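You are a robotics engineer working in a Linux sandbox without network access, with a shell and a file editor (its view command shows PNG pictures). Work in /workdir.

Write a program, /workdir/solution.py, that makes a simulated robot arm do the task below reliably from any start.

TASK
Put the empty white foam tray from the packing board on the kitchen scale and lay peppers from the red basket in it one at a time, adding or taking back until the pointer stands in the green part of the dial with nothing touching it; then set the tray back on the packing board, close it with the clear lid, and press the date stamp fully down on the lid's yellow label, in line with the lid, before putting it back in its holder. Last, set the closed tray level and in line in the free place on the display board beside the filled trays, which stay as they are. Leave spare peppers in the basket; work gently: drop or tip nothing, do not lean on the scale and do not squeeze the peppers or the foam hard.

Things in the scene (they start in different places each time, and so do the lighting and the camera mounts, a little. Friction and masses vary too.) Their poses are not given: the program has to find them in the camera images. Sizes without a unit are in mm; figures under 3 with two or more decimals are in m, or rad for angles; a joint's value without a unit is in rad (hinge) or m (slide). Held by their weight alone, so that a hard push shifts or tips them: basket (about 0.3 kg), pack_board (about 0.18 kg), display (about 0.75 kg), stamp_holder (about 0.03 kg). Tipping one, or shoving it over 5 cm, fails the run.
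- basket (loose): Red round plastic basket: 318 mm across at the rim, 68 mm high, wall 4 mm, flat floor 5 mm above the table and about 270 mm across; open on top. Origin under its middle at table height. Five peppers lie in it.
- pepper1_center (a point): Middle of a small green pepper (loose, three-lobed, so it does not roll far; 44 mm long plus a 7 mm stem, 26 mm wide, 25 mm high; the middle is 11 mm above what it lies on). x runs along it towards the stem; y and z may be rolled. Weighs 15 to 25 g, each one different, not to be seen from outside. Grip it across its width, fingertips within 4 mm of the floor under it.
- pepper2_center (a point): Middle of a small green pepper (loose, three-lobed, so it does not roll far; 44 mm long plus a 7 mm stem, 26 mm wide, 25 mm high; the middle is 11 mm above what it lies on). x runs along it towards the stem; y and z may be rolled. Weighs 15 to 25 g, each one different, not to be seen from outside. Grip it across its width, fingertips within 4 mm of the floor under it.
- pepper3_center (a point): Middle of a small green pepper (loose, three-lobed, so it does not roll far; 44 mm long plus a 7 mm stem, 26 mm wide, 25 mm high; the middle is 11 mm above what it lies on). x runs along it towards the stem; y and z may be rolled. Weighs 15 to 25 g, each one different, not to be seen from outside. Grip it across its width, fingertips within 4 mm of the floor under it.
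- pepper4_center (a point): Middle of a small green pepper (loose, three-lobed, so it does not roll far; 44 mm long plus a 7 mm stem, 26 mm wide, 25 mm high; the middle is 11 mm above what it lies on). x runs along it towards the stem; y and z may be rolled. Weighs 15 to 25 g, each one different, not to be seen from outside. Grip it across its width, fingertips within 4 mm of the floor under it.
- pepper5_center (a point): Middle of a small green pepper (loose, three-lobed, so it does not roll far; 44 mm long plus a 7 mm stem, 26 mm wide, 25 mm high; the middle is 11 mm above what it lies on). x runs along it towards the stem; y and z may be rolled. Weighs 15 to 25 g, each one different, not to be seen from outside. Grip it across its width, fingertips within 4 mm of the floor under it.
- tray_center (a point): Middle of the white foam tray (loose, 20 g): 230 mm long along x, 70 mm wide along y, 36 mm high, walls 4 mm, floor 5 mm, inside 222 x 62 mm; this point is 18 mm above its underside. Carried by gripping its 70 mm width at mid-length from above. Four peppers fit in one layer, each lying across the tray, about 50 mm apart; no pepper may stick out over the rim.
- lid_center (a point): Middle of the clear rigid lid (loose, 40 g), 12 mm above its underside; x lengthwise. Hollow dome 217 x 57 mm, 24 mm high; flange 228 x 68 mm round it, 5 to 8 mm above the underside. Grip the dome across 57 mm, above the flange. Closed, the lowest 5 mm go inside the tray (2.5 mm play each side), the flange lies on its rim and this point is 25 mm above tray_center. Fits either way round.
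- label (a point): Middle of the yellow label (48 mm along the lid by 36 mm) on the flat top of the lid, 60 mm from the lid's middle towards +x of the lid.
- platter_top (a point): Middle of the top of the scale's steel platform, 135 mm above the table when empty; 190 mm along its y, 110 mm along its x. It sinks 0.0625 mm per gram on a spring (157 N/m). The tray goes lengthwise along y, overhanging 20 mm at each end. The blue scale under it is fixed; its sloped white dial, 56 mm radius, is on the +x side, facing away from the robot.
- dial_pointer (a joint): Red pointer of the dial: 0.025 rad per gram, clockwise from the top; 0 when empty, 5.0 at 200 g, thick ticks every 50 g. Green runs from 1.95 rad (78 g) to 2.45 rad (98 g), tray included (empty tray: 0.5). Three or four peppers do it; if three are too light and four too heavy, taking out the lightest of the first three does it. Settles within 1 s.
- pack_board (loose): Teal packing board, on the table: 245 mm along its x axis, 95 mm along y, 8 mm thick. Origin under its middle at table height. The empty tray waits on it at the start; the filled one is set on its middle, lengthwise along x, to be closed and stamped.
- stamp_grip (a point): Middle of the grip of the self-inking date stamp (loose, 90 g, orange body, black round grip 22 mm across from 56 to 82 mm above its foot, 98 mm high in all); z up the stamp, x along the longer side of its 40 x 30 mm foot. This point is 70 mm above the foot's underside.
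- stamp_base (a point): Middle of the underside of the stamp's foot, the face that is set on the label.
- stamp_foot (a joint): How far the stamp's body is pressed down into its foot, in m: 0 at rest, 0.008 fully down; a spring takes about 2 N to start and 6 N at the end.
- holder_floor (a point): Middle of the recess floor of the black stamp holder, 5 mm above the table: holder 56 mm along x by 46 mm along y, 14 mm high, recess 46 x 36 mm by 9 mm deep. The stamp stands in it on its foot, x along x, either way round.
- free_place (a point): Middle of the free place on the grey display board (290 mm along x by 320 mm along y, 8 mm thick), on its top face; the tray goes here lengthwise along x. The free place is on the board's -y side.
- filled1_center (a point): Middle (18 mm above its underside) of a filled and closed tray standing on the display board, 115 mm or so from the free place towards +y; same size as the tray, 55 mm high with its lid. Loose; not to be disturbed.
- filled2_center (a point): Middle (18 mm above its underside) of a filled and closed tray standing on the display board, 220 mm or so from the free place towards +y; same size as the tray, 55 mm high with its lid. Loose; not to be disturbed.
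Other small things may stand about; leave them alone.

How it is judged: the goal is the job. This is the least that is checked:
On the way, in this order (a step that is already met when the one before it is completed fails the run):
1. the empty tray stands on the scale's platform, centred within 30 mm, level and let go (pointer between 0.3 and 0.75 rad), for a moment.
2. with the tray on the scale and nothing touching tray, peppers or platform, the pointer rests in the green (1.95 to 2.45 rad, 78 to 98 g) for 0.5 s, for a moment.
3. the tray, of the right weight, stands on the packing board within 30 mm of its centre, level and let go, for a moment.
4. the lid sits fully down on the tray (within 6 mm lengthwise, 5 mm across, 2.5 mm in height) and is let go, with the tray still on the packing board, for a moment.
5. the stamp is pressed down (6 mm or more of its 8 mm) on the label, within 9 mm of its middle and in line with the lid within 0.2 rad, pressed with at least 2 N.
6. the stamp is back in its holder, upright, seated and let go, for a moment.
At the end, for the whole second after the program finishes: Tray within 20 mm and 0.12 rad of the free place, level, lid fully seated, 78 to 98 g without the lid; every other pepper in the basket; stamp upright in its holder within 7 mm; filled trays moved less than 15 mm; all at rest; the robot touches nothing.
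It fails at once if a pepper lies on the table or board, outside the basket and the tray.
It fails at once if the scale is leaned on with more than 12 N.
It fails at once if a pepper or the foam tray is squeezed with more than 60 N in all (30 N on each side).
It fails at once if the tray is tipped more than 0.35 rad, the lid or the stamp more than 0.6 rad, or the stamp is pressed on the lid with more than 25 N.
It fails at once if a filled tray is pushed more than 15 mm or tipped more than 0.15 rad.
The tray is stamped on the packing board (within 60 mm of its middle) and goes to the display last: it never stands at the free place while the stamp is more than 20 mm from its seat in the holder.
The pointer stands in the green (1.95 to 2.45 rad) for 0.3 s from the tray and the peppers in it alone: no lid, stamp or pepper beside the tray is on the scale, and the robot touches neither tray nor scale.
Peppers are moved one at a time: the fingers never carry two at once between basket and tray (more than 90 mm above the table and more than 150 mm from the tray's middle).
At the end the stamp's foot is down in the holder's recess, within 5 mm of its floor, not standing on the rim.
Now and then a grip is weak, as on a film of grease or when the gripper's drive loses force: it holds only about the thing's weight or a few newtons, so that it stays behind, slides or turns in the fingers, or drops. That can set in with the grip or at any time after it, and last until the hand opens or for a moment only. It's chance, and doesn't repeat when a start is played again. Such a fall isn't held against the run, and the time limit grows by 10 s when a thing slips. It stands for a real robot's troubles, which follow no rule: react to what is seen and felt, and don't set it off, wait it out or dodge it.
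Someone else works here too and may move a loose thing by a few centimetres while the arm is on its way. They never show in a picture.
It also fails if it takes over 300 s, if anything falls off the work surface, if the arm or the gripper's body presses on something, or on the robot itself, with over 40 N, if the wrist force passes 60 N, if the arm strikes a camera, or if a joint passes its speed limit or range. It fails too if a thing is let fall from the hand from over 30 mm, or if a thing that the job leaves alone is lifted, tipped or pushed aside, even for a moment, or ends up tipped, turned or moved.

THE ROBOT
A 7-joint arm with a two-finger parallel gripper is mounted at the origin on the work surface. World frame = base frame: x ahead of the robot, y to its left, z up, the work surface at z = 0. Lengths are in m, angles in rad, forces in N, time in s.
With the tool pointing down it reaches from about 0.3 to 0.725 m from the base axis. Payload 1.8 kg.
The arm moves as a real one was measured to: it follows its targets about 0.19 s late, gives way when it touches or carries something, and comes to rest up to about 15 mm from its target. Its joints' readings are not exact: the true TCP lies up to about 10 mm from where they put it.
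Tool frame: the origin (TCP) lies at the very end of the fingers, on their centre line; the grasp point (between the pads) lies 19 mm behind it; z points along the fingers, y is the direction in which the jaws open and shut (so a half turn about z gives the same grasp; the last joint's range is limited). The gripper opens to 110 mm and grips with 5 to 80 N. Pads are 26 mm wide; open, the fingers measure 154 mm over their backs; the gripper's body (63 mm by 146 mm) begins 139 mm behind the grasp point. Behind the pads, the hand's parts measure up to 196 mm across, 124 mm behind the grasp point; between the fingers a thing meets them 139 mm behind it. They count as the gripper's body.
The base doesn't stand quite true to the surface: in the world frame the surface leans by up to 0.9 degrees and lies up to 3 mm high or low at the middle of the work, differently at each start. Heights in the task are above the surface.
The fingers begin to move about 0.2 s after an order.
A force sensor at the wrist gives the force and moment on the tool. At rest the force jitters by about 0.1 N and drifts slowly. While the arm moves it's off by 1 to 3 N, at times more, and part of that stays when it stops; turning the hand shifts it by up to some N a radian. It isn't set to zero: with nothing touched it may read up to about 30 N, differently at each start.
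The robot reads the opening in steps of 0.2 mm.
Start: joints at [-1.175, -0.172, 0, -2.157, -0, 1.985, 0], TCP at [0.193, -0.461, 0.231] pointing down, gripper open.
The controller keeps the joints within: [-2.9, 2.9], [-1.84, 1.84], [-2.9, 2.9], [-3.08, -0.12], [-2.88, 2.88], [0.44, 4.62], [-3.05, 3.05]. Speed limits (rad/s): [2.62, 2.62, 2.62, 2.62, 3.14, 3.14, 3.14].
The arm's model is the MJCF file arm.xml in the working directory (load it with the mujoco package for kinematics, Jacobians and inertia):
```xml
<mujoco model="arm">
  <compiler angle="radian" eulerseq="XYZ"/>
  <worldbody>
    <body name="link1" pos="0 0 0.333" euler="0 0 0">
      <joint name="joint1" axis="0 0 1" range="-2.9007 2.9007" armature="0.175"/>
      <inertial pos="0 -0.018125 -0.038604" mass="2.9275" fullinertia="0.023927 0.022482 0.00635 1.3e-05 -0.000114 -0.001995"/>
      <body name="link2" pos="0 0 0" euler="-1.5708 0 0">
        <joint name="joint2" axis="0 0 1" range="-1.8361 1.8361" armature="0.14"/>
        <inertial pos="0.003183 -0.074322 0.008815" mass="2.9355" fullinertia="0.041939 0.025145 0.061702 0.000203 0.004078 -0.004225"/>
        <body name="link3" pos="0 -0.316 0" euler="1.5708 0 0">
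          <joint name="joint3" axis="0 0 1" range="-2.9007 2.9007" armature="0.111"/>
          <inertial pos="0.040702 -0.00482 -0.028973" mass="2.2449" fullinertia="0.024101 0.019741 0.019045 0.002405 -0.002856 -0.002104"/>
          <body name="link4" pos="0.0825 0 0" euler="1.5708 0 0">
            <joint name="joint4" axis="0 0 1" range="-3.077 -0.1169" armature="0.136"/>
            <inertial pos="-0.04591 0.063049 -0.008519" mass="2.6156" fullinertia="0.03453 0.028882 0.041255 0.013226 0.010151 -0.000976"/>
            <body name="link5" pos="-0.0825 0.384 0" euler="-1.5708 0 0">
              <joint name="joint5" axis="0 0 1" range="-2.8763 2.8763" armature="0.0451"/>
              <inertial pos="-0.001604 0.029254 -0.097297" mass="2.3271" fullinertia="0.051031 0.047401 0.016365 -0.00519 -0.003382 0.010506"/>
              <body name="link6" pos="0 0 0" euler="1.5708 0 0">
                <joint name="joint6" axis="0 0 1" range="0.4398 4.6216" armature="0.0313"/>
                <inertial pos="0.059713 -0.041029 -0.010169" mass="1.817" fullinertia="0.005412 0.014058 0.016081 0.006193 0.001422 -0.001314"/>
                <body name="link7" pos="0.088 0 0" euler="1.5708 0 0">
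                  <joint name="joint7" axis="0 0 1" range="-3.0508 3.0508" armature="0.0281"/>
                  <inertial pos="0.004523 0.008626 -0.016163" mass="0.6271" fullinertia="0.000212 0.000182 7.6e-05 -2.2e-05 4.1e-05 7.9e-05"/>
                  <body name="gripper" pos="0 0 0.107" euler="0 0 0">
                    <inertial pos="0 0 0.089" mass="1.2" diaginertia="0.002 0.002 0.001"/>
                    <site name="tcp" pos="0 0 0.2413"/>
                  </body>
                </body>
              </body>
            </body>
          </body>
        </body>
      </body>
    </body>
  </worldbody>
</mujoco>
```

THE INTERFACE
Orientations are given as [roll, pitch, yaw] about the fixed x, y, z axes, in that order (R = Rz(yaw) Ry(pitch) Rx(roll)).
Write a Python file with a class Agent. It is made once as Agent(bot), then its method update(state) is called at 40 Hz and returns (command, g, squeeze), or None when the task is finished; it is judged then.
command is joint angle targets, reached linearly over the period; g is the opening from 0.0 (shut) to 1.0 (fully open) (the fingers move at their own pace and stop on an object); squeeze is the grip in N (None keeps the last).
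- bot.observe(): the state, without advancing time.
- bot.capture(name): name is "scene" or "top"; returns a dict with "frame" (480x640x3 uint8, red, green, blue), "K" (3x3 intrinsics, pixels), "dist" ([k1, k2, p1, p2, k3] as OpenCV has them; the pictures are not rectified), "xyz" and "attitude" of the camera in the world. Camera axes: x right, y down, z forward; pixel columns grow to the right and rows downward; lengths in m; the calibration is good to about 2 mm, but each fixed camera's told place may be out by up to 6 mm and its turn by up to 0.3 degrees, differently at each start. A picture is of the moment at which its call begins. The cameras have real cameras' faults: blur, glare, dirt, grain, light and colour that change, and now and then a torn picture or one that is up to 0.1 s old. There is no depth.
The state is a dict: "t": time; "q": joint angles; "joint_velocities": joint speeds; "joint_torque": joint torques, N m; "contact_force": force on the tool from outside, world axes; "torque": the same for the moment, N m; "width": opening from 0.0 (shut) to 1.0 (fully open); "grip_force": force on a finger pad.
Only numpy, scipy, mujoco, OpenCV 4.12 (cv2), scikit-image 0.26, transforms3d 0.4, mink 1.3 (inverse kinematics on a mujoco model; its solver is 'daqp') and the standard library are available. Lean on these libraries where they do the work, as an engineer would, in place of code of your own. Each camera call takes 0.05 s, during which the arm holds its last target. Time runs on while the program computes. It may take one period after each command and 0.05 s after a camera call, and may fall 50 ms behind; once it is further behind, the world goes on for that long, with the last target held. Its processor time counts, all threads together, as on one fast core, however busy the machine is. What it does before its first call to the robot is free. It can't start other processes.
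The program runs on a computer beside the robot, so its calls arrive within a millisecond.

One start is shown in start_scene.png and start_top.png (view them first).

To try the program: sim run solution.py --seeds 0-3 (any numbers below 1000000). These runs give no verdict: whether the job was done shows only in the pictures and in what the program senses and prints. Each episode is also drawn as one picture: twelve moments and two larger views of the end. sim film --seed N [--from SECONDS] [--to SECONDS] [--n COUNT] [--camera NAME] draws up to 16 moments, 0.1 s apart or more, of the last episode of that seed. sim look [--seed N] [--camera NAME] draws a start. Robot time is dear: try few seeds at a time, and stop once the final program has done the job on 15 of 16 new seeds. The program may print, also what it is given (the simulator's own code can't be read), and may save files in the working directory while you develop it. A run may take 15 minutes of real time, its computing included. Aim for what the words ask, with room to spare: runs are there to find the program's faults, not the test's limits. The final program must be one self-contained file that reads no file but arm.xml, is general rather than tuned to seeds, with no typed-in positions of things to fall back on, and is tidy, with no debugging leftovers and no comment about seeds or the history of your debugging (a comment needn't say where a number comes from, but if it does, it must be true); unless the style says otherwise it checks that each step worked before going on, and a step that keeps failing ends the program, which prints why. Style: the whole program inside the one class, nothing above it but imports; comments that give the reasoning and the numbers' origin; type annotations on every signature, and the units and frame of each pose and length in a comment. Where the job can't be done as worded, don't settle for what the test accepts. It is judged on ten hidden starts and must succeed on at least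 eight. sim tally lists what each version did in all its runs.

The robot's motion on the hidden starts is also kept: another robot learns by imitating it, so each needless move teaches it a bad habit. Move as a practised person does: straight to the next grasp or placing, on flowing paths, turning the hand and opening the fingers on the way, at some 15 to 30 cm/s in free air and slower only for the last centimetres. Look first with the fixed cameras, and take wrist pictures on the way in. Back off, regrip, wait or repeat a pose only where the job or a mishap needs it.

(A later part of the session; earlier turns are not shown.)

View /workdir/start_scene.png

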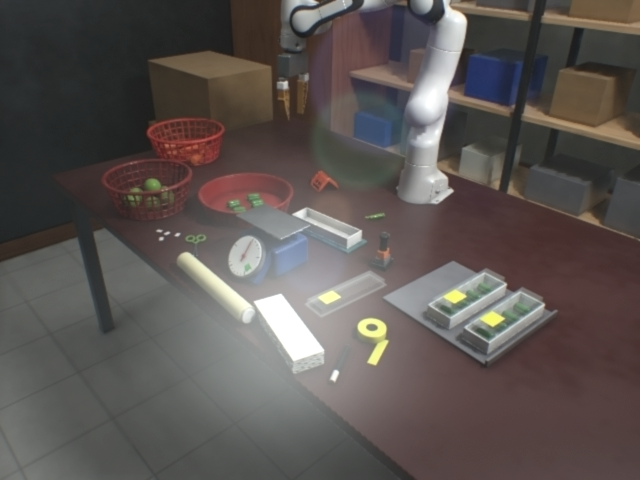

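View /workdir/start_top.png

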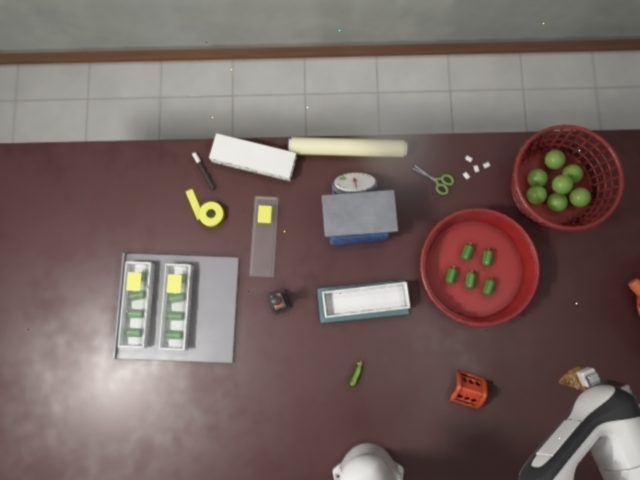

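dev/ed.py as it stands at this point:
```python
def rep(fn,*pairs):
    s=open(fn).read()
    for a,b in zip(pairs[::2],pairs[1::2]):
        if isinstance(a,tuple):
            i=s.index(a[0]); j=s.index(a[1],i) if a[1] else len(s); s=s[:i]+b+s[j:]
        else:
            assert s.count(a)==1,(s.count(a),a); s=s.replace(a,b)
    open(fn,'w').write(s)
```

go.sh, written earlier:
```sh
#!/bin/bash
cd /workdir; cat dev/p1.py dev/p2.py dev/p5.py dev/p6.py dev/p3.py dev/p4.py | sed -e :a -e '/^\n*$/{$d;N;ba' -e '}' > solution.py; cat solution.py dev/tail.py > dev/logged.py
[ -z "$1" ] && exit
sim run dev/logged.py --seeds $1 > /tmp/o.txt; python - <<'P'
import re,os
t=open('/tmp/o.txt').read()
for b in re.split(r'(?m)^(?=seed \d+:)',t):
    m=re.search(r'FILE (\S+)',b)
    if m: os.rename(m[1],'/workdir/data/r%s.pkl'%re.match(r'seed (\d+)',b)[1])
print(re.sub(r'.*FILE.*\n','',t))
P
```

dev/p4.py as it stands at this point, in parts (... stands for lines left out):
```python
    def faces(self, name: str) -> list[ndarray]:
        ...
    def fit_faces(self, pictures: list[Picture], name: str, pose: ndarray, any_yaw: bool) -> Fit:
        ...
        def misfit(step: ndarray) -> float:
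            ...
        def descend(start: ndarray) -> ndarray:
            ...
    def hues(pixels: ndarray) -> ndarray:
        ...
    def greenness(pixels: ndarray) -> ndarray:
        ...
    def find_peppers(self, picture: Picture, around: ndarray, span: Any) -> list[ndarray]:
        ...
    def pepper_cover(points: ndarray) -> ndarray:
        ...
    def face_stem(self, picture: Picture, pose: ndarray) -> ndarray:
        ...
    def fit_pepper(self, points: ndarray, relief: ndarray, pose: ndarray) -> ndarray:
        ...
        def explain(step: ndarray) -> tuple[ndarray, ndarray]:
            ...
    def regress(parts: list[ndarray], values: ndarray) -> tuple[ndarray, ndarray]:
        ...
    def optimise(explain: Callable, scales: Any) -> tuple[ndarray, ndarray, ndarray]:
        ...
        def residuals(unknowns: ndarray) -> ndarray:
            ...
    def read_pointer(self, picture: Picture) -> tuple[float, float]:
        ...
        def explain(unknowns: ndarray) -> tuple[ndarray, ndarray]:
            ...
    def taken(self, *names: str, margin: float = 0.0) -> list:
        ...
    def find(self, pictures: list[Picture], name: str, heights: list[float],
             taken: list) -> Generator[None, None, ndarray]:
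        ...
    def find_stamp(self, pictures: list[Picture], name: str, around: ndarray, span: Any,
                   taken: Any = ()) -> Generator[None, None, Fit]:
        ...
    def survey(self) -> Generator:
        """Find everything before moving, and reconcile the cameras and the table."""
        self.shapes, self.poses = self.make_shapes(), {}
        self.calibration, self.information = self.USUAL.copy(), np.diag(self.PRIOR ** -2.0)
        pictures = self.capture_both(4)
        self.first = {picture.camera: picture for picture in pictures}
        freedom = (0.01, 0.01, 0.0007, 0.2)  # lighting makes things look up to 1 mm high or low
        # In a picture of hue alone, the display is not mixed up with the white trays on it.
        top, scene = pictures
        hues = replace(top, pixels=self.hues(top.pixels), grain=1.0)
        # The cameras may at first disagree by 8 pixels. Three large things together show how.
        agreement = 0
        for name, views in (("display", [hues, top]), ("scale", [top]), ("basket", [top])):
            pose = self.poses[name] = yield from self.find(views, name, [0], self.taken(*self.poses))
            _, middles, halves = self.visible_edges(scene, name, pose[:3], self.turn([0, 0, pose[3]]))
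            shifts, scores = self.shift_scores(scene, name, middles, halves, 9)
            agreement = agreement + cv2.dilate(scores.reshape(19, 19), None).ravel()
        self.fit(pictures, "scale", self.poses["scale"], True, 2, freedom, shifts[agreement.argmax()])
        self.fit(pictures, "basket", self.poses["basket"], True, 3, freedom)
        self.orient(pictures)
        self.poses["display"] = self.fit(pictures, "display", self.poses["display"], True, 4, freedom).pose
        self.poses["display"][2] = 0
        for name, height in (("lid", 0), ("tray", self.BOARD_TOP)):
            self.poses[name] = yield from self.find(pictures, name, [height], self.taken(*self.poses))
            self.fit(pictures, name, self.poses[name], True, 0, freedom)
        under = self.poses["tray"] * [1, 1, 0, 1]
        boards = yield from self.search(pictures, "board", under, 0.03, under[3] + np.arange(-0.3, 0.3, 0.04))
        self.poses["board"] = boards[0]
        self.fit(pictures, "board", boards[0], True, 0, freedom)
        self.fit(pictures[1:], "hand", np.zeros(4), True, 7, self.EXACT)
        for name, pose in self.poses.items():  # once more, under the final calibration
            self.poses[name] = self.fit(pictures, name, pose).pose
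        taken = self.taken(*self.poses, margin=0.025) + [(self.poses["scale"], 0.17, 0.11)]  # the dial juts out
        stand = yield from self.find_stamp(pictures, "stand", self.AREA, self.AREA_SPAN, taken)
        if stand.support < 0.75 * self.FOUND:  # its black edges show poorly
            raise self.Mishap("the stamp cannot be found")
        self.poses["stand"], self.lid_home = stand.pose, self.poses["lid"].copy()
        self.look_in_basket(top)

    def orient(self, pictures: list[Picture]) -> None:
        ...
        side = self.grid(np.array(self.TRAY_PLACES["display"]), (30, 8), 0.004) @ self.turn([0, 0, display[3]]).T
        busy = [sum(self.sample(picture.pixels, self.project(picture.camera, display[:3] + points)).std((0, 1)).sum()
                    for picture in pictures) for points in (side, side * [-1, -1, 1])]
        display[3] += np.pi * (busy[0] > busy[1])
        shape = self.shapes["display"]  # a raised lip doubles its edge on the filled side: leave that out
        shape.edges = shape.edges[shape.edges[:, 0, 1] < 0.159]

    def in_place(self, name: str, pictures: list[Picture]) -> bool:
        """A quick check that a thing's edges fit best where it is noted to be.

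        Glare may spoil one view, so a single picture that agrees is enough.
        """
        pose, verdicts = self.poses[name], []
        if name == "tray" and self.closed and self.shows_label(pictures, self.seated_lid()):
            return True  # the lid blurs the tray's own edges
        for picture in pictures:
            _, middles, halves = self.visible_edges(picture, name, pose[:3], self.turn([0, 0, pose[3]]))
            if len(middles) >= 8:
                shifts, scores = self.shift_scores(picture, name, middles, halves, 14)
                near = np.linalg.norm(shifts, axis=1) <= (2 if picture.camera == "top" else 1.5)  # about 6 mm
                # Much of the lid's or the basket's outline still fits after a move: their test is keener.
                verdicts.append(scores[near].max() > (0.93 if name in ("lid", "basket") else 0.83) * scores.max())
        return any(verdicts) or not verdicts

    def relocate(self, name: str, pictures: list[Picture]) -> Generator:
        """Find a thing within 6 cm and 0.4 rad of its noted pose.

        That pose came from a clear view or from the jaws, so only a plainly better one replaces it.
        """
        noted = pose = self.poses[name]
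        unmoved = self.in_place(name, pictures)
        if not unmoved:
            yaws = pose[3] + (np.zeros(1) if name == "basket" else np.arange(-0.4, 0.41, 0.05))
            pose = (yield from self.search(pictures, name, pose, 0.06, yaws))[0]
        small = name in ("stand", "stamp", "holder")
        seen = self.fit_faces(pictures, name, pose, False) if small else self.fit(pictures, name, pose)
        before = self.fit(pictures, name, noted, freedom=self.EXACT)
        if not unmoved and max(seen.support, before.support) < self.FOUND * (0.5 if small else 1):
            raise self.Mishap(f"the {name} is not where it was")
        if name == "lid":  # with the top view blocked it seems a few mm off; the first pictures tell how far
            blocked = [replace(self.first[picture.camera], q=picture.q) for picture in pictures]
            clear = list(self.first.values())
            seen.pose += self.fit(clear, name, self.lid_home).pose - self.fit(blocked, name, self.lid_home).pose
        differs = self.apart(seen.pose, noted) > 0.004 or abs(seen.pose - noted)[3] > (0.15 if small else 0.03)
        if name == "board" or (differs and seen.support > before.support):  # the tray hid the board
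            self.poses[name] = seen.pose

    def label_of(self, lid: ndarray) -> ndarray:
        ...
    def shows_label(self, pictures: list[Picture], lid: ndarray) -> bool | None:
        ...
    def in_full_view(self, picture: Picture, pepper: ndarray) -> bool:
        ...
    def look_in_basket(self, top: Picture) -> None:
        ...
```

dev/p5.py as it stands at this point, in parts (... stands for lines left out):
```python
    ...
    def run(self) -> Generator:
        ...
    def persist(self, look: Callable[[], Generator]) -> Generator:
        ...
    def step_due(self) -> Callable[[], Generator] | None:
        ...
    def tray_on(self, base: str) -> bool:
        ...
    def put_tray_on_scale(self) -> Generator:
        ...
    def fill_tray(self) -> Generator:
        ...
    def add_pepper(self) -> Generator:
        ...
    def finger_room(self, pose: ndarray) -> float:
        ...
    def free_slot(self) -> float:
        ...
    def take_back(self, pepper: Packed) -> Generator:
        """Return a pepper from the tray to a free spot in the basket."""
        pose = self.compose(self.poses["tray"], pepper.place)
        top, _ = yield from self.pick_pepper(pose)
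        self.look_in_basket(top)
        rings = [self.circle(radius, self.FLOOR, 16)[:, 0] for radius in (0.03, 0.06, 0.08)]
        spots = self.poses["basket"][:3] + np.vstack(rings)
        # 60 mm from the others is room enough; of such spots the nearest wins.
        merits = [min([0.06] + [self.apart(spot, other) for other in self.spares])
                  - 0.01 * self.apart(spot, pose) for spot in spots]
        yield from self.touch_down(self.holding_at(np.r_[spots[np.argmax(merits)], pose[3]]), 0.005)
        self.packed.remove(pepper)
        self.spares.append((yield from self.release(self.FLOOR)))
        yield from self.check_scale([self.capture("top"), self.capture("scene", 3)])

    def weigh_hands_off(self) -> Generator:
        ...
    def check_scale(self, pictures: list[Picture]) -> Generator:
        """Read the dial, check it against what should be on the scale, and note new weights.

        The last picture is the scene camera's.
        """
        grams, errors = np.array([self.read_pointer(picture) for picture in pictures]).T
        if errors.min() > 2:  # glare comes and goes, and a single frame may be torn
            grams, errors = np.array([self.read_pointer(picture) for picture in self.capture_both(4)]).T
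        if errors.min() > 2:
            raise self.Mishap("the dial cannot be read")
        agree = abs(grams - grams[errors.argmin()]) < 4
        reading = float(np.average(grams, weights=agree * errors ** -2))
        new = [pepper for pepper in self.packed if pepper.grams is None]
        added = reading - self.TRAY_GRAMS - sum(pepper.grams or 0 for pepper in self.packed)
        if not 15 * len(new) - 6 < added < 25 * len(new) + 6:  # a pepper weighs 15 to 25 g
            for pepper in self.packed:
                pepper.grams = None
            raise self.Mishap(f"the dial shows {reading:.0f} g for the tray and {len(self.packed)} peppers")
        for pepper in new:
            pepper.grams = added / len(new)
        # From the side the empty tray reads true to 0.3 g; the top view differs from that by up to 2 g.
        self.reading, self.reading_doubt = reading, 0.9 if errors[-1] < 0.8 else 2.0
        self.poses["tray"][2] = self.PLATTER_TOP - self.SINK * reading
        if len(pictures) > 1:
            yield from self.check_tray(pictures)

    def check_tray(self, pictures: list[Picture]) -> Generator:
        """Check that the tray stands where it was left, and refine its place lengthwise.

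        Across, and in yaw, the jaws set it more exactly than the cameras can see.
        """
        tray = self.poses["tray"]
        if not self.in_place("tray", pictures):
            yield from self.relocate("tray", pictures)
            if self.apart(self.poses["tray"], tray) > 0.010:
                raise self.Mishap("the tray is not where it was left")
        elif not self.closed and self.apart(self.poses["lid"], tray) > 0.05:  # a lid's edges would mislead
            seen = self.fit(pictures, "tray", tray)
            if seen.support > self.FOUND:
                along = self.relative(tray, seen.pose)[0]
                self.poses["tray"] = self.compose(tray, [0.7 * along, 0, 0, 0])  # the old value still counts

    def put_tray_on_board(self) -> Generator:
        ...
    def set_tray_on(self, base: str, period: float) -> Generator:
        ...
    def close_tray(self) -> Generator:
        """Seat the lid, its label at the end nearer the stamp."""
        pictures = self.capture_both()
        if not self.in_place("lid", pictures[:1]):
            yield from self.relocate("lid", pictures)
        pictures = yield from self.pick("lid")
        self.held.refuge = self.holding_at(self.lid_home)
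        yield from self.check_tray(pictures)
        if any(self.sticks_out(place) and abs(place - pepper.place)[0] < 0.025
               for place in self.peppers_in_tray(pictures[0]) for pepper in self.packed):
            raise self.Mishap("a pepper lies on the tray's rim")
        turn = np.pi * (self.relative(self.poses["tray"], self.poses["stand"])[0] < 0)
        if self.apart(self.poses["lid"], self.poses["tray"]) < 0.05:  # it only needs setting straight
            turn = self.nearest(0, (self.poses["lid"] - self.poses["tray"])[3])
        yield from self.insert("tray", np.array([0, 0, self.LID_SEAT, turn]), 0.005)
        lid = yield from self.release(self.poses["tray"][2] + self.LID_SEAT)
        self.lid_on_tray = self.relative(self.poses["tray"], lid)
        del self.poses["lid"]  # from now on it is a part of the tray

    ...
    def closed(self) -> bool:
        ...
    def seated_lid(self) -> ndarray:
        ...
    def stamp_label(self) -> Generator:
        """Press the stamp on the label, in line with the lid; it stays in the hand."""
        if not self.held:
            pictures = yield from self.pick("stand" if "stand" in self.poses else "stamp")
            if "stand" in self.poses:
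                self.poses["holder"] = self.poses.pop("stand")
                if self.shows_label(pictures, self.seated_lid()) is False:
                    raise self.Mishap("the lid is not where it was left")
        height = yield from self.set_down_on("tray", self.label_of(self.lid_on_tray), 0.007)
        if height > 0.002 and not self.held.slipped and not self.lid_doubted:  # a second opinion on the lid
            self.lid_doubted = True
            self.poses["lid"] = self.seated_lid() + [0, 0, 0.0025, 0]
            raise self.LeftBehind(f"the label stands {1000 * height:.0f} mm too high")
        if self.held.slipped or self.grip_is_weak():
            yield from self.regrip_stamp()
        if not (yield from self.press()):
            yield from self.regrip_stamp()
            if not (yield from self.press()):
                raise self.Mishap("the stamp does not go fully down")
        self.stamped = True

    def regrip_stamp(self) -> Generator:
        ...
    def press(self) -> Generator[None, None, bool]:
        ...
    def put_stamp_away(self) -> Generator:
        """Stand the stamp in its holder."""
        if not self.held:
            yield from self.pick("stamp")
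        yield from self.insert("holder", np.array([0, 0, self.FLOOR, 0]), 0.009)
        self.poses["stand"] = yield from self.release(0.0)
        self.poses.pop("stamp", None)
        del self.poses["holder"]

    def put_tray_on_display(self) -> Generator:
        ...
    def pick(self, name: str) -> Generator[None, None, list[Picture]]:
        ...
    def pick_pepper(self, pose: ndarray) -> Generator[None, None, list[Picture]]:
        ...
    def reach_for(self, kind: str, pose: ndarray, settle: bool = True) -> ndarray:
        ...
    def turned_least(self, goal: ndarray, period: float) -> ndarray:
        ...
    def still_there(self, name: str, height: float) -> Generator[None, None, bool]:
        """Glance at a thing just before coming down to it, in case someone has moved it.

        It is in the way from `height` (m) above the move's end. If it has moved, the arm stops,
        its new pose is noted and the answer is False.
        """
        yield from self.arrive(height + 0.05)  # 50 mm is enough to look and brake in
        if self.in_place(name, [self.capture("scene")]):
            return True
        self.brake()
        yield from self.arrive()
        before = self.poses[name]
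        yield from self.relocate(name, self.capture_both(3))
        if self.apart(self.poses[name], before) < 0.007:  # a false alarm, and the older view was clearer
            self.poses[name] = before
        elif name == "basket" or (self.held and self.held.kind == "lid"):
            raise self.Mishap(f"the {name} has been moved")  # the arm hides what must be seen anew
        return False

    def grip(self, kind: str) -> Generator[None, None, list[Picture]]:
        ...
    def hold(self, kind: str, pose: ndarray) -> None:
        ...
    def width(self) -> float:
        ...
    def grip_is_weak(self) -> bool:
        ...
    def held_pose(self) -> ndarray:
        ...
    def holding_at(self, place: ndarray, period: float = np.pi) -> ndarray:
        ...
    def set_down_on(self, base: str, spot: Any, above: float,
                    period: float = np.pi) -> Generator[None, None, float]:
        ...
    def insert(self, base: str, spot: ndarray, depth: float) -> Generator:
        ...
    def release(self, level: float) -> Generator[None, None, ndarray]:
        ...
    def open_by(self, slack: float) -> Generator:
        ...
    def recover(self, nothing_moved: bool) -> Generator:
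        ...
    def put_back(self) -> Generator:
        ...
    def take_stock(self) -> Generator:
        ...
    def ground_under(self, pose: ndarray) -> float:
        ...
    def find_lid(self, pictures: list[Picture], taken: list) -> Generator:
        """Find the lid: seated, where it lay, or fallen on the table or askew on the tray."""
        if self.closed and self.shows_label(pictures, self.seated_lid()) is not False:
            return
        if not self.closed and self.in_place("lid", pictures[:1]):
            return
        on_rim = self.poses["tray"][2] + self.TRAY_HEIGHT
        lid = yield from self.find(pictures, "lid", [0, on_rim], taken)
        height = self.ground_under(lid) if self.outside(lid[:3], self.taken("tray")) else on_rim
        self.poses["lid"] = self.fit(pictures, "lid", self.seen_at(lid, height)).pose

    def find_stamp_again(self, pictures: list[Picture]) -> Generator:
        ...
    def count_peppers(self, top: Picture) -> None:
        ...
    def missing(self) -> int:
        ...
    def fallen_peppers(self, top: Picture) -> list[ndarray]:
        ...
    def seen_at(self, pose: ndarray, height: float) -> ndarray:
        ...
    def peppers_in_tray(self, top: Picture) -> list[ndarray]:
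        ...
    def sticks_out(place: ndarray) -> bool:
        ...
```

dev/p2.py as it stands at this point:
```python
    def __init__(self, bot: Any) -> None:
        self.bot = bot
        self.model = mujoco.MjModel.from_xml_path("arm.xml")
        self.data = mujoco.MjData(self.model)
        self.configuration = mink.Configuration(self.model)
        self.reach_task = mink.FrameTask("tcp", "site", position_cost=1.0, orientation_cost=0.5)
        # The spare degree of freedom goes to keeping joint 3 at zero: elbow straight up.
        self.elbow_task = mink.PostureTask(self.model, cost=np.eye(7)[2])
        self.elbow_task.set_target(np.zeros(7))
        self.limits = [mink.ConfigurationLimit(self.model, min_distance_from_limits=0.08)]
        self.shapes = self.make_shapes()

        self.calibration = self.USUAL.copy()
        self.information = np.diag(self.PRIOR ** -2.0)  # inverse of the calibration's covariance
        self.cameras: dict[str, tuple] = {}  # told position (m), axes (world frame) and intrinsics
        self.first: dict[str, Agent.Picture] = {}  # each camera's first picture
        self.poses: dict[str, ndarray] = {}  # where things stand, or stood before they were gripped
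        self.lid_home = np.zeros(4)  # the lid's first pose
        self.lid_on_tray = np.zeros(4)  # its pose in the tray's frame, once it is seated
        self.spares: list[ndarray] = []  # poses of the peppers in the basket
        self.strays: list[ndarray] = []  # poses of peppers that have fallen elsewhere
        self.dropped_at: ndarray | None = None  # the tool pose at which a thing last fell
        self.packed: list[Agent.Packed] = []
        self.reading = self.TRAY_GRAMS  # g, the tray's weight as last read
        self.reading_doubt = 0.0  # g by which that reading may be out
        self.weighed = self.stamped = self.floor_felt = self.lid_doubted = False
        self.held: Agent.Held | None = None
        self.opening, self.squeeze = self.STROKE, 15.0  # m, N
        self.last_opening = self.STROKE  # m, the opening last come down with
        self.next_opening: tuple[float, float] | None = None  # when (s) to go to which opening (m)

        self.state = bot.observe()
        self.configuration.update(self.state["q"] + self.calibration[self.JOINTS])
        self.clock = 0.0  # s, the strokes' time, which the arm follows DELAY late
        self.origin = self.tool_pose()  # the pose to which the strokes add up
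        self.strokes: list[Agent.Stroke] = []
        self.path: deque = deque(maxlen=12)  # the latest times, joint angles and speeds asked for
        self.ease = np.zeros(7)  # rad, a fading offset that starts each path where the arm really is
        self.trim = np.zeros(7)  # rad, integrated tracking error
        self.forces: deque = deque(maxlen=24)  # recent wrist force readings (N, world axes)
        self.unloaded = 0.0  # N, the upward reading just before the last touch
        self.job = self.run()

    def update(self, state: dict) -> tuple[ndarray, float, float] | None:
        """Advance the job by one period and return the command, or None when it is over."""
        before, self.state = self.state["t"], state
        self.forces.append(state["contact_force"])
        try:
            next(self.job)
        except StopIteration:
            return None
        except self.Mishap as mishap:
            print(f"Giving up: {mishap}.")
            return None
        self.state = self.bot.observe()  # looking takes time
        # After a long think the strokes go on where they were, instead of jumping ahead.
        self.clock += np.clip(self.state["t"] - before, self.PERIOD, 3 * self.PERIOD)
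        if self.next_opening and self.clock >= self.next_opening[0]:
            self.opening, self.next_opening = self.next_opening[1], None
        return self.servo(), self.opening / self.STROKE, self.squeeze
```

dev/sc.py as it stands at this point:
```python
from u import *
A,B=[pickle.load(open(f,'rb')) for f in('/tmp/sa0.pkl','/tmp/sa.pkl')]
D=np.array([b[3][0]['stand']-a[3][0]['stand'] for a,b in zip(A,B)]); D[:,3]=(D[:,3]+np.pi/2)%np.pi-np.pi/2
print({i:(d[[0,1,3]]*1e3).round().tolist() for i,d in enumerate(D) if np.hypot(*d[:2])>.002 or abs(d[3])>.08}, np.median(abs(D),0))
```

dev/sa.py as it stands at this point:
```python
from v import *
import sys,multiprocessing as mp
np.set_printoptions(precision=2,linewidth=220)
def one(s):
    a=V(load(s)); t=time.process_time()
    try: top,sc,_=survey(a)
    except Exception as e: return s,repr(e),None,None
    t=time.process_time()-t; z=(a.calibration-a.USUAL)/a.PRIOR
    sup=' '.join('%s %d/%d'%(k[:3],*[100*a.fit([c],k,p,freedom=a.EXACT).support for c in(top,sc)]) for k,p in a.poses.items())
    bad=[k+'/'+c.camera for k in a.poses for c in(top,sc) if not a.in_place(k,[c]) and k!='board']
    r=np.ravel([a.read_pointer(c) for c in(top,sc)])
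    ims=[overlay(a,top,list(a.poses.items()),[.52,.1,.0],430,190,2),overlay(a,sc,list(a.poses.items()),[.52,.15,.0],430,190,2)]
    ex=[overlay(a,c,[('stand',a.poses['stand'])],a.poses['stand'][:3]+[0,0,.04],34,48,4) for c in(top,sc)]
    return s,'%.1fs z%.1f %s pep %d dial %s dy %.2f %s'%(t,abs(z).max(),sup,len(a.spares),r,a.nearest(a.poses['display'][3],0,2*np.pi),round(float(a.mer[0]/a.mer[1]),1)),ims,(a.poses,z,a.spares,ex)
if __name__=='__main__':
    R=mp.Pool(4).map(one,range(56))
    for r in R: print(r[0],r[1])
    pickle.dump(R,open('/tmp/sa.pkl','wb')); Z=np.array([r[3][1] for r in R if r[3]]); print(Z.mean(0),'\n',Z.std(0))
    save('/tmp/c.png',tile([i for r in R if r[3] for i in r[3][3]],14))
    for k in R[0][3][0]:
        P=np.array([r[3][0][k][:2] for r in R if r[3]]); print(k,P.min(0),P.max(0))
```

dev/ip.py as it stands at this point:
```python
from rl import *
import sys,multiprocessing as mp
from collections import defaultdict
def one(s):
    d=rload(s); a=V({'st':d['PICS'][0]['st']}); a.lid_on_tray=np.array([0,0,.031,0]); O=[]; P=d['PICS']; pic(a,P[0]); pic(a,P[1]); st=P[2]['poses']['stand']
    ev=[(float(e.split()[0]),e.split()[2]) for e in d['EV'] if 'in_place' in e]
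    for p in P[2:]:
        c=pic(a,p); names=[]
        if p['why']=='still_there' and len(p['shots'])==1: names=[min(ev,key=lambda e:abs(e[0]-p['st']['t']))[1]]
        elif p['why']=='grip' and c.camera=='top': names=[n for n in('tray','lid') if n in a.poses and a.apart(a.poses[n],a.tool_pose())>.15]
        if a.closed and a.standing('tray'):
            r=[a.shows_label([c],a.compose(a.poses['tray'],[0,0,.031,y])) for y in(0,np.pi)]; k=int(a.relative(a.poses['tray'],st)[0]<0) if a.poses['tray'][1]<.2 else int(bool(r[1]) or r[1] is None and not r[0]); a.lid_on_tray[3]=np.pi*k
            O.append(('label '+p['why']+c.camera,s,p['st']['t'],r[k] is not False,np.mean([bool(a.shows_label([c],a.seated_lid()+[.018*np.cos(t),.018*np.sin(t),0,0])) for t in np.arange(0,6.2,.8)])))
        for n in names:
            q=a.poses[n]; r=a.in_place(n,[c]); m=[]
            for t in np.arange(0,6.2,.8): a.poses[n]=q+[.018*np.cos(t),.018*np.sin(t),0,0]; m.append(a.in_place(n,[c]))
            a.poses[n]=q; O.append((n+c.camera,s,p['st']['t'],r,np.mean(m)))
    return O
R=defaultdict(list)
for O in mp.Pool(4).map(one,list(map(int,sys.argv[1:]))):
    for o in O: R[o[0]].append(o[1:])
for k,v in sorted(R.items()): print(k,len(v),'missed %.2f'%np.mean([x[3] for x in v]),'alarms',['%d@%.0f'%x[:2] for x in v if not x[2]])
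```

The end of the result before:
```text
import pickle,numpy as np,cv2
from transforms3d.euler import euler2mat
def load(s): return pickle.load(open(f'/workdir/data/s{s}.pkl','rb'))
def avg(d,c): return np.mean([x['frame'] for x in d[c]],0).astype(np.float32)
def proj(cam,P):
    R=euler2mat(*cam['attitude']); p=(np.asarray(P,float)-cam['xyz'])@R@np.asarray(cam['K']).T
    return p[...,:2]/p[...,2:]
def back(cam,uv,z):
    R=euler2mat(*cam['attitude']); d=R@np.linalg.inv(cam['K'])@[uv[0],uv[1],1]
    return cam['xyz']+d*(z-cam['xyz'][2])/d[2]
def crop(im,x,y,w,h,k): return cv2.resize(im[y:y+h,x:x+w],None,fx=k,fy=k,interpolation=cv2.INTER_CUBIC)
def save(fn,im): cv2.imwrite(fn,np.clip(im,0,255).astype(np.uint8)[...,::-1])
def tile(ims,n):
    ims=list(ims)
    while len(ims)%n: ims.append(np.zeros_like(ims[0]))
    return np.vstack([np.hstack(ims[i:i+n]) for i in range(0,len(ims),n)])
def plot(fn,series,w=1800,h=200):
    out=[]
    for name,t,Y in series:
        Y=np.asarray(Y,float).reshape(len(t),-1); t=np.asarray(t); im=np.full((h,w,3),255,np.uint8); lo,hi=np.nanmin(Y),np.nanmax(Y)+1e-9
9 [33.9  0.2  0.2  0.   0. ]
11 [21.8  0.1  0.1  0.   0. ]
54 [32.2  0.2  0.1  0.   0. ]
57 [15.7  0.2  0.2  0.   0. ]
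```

```bash
cd /workdir/dev && export OMP_NUM_THREADS=1 && python - <<'E'
from ed import rep
rep('p4.py','''        for name, height in (("lid", 0), ("tray", self.BOARD_TOP)):
            self.poses[name] = yield from self.find(pictures, name, [height], self.taken(*self.poses))
''','''        # In red light alone the teal board is dark, so its edges do not pass for the tray's.
        reds = replace(top, pixels=cv2.merge([top.pixels[..., 0]] * 3), directions=None)
        for name, views, height in (("lid", pictures, 0), ("tray", [reds, *pictures], self.BOARD_TOP)):
            self.poses[name] = yield from self.find(views, name, [height], self.taken(*self.poses))
''',
'''    def in_place(self, name: str, pictures: list[Picture]) -> bool:
        """A quick check that a thing's edges fit best where it is noted to be.
''','''    def in_place(self, name: str, pictures: list[Picture]) -> bool | None:
        """A quick check that a thing's edges fit best where it is noted to be; None if none show.
''','return any(verdicts) or not verdicts','return any(verdicts) if verdicts else None',
'unmoved = self.in_place(name, pictures)','unmoved = self.in_place(name, pictures) is not False')
rep('p5.py','if not self.in_place("tray", pictures):','if self.in_place("tray", pictures) is False:',
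'if not self.in_place("lid", pictures[:1]):','if self.in_place("lid", pictures[:1]) is False:',
'and self.in_place("lid", pictures[:1]):','and self.in_place("lid", pictures[:1]) is not False:',
'''        if self.in_place(name, [self.capture("scene")]):
            return True
        self.brake()
        yield from self.arrive()
        before = self.poses[name]
        yield from self.relocate(name, self.capture_both(3))
''','''        verdict = name in self.unclear or self.in_place(name, [self.capture("scene")])
        if verdict is None and not self.held:  # past an empty hand the top camera sees a long thing's ends
            verdict = self.in_place(name, [self.capture("top")])
        if verdict is not False:
            return True
        self.brake()
        yield from self.arrive()
        before = self.poses[name]
        try:
            yield from self.relocate(name, self.capture_both(3))
        except self.Mishap:  # the arm will stand back for a proper look, and that look is then trusted
            self.unclear.add(name)
            raise
''',
'''        if not self.held:
            yield from self.find_stamp_again(pictures)
''','''        if self.held:  # only the stamp is ever kept in the hand
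            yield from self.relocate("holder", pictures)
        else:
            yield from self.find_stamp_again(pictures)
''',
'''        self.spares.append((yield from self.release(self.FLOOR)))
''','''        self.reading -= pepper.grams + self.packed[-1].grams
        self.packed[-1].grams = None  # so that the weight is not trusted until the dial has shown it
        self.spares.append((yield from self.release(self.FLOOR)))
''',
'''            pictures = self.capture_both(4)
        yield from self.check_scale(pictures)

    def check_scale(self, pictures: list[Picture]) -> Generator:
        """Read the dial, check it against what should be on the scale, and note new weights.

        The last picture is the scene camera's.
''','''            pictures = self.capture_both(4)
        yield from self.check_scale(pictures)
        if any(pepper.grams is None for pepper in self.packed):
            raise self.Mishap("the dial cannot be read")

    def check_scale(self, pictures: list[Picture]) -> Generator:
        """Read the dial and, given both cameras' pictures, check the tray's place too."""
        self.read_dial(pictures)
        if len(pictures) > 1:
            yield from self.check_tray(pictures)

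    def read_dial(self, pictures: list[Picture]) -> None:
        """Check the dial against what should be on the scale, and note new weights, if it is legible.

        The last picture is the scene camera's.
''','''            raise self.Mishap("the dial cannot be read")
        agree''','''            return
        agree''','''self.SINK * reading
        if len(pictures) > 1:
            yield from self.check_tray(pictures)
''','''self.SINK * reading
''')
rep('p2.py','''        self.packed: list''','''        self.unclear: set[str] = set()  # things that could not be made out with the arm over them
        self.packed: list''')
E
sed -i 's/range(56)/range(59)/' sa.py; sed -i 's/r=a.in_place(n,\[c\]); m=\[\]/r=a.in_place(n,[c]) is not False; m=[]/; s/m.append(a.in_place(n,\[c\]))/m.append(a.in_place(n,[c]) is not False)/; s/ if n in a.poses and a.apart(a.poses\[n\],a.tool_pose())>.15\]/ if n in a.poses]/; s/O.append((n+c.camera,/O.append((n+c.camera+"near"*(c.camera=="top" and a.apart(q,a.tool_pose())<.03),/' ip.py
./go.sh; python sa.py | tail -22 | cut -c1-200; python - <<'E'
import pickle,numpy as np
A,B=[pickle.load(open(f,'rb')) for f in('/tmp/sa0.pkl','/tmp/sa.pkl')]
for a,b in zip(A,B):
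    for k in a[3][0]:
        e=a[3][0][k]-b[3][0][k]; e[3]=np.sin(e[3])*(k!='basket')
        if np.hypot(*e[:2])>.0015 or abs(e[3])>.08: print(a[0],k,e.round(4))
E
python ip.py 8 9 14 16 17 18 19 20 22 23 24 28 29 46 50 105 203 207
```

```text
unused {'CREEP', 'Grip'}
46 1.9s z2.3 dis 93/88 sca 91/72 bas 86/55 lid 90/81 tra 89/74 boa 57/36 sta 36/60 pep 5 dial [-0.15  0.29  0.31  0.21] dy 0.01 22.1
47 1.9s z1.2 dis 92/90 sca 90/84 bas 93/85 lid 92/89 tra 97/76 boa 53/51 sta 30/51 pep 5 dial [0.18 0.24 0.19 0.2 ] dy 0.05 20.1
48 2.1s z1.8 dis 91/88 sca 85/87 bas 95/80 lid 80/84 tra 87/76 boa 71/53 sta 38/58 pep 5 dial [-0.22  0.22  0.71  0.22] dy -0.02 27.4
49 1.9s z1.7 dis 90/84 sca 89/84 bas 93/92 lid 89/72 tra 86/78 boa 63/55 sta 39/49 pep 5 dial [0.   0.26 0.    inf] dy 0.05 16.6
50 1.9s z1.2 dis 93/84 sca 97/96 bas 94/60 lid 95/91 tra 95/65 boa 65/32 sta 39/39 pep 5 dial [-0.46  0.28  0.2   0.22] dy 0.05 1.8
51 1.9s z1.4 dis 95/85 sca 91/80 bas 96/80 lid 92/71 tra 96/72 boa 69/56 sta 40/54 pep 5 dial [0.12 0.33 1.   0.21] dy -0.06 16.7
52 2.0s z2.1 dis 91/90 sca 91/97 bas 72/57 lid 91/92 tra 96/62 boa 87/58 sta 46/48 pep 5 dial [-0.2   0.36  0.4   0.28] dy 0.00 9.6
53 2.1s z3.0 dis 91/88 sca 88/86 bas 74/69 lid 86/71 tra 91/61 boa 77/57 sta 45/60 pep 5 dial [-0.11  0.13  0.     inf] dy 0.02 6.6
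54 2.0s z1.0 dis 93/91 sca 92/92 bas 94/65 lid 65/91 tra 89/71 boa 78/52 sta 33/58 pep 5 dial [-0.34  0.23  0.22  0.22] dy 0.05 42.3
55 1.9s z1.7 dis 92/83 sca 94/65 bas 94/88 lid 82/71 tra 89/65 boa 70/56 sta 31/52 pep 5 dial [0.08 0.29 0.52 0.24] dy 0.02 47.2
56 1.9s z1.7 dis 93/85 sca 89/82 bas 95/86 lid 61/75 tra 82/62 boa 61/56 sta 41/58 pep 5 dial [-0.32  0.35 -0.46  0.33] dy 0.01 8.9
57 1.8s z1.3 dis 92/0 sca 94/75 bas 90/63 lid 82/20 tra 91/51 boa 77/48 sta 42/50 pep 5 dial [ 0.07  0.2  -0.1   0.15] dy -0.05 3.6
58 1.9s z1.9 dis 93/86 sca 95/91 bas 93/84 lid 88/71 tra 93/72 boa 64/54 sta 28/67 pep 5 dial [-0.04  0.16  0.     inf] dy -0.05 7.6
[ 0.71 -0.1   0.48 -0.26  0.55 -0.11 -0.24  0.11  0.36 -0.41 -0.44 -0.   -0.    0.19 -0.06 -0.31  0.3   0.   -0.25 -0.3   0.25 -0.07] 
 [0.57 0.49 0.67 0.57 0.63 0.95 0.7  0.7  0.54 0.59 0.65 0.65 0.36 0.39 0.33 0.39 0.6  0.49 0.66 0.89 1.03 0.76]
display [0.42 0.5 ] [0.48 0.52]
scale [ 0.64 -0.01] [0.69 0.05]
basket [ 0.49 -0.35] [ 0.55 -0.3 ]
lid [0.42 0.23] [0.63 0.29]
tray [ 0.44 -0.01] [0.46 0.04]
board [ 0.44 -0.01] [0.46 0.04]
stand [0.42 0.23] [0.63 0.28]
basketscene 63 missed 0.18 alarms []
boardscene 18 missed 0.02 alarms []
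displayscene 16 missed 0.07 alarms ['20@61', '50@68']
holderscene 21 missed 0.29 alarms []
label close_trayscene 3 missed 0.00 alarms []
label close_traytop 3 missed 0.00 alarms []
label gripscene 36 missed 0.01 alarms ['22@60', '50@54']
label griptop 36 missed 0.01 alarms []
label put_tray_on_displayscene 16 missed 0.01 alarms []
label put_tray_on_displaytop 16 missed 0.00 alarms []
label set_tray_onscene 2 missed 0.00 alarms []
label set_tray_ontop 2 missed 0.00 alarms []
label still_therescene 77 missed 0.00 alarms []
label still_theretop 7 missed 0.00 alarms []
label take_stockscene 7 missed 0.04 alarms ['24@64']
label take_stocktop 7 missed 0.00 alarms ['24@64']
label updatescene 16 missed 0.00 alarms []
label updatetop 16 missed 0.00 alarms []
lidscene 23 missed 0.02 alarms ['8@35', '8@40', '9@51', '105@34', '203@49']
lidtop 108 missed 0.01 alarms ['16@5', '16@11', '16@17', '16@24', '16@30', '20@11', '20@17', '20@24', '20@32', '20@38', '23@5', '23@12', '23@18', '23@24', '23@30', '23@36', '23@42', '24@5', '24@11', '24@17', '24@18', '24@25', '24@32', '207@5', '207@11', '207@18', '207@23']
lidtopnear 22 missed 0.98 alarms []
standscene 16 missed 0.09 alarms []
trayscene 91 missed 0.12 alarms ['203@4', '203@58', '203@64']
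traytop 105 missed 0.05 alarms ['203@12']
traytopnear 61 missed 0.42 alarms ['24@5', '203@6']
```

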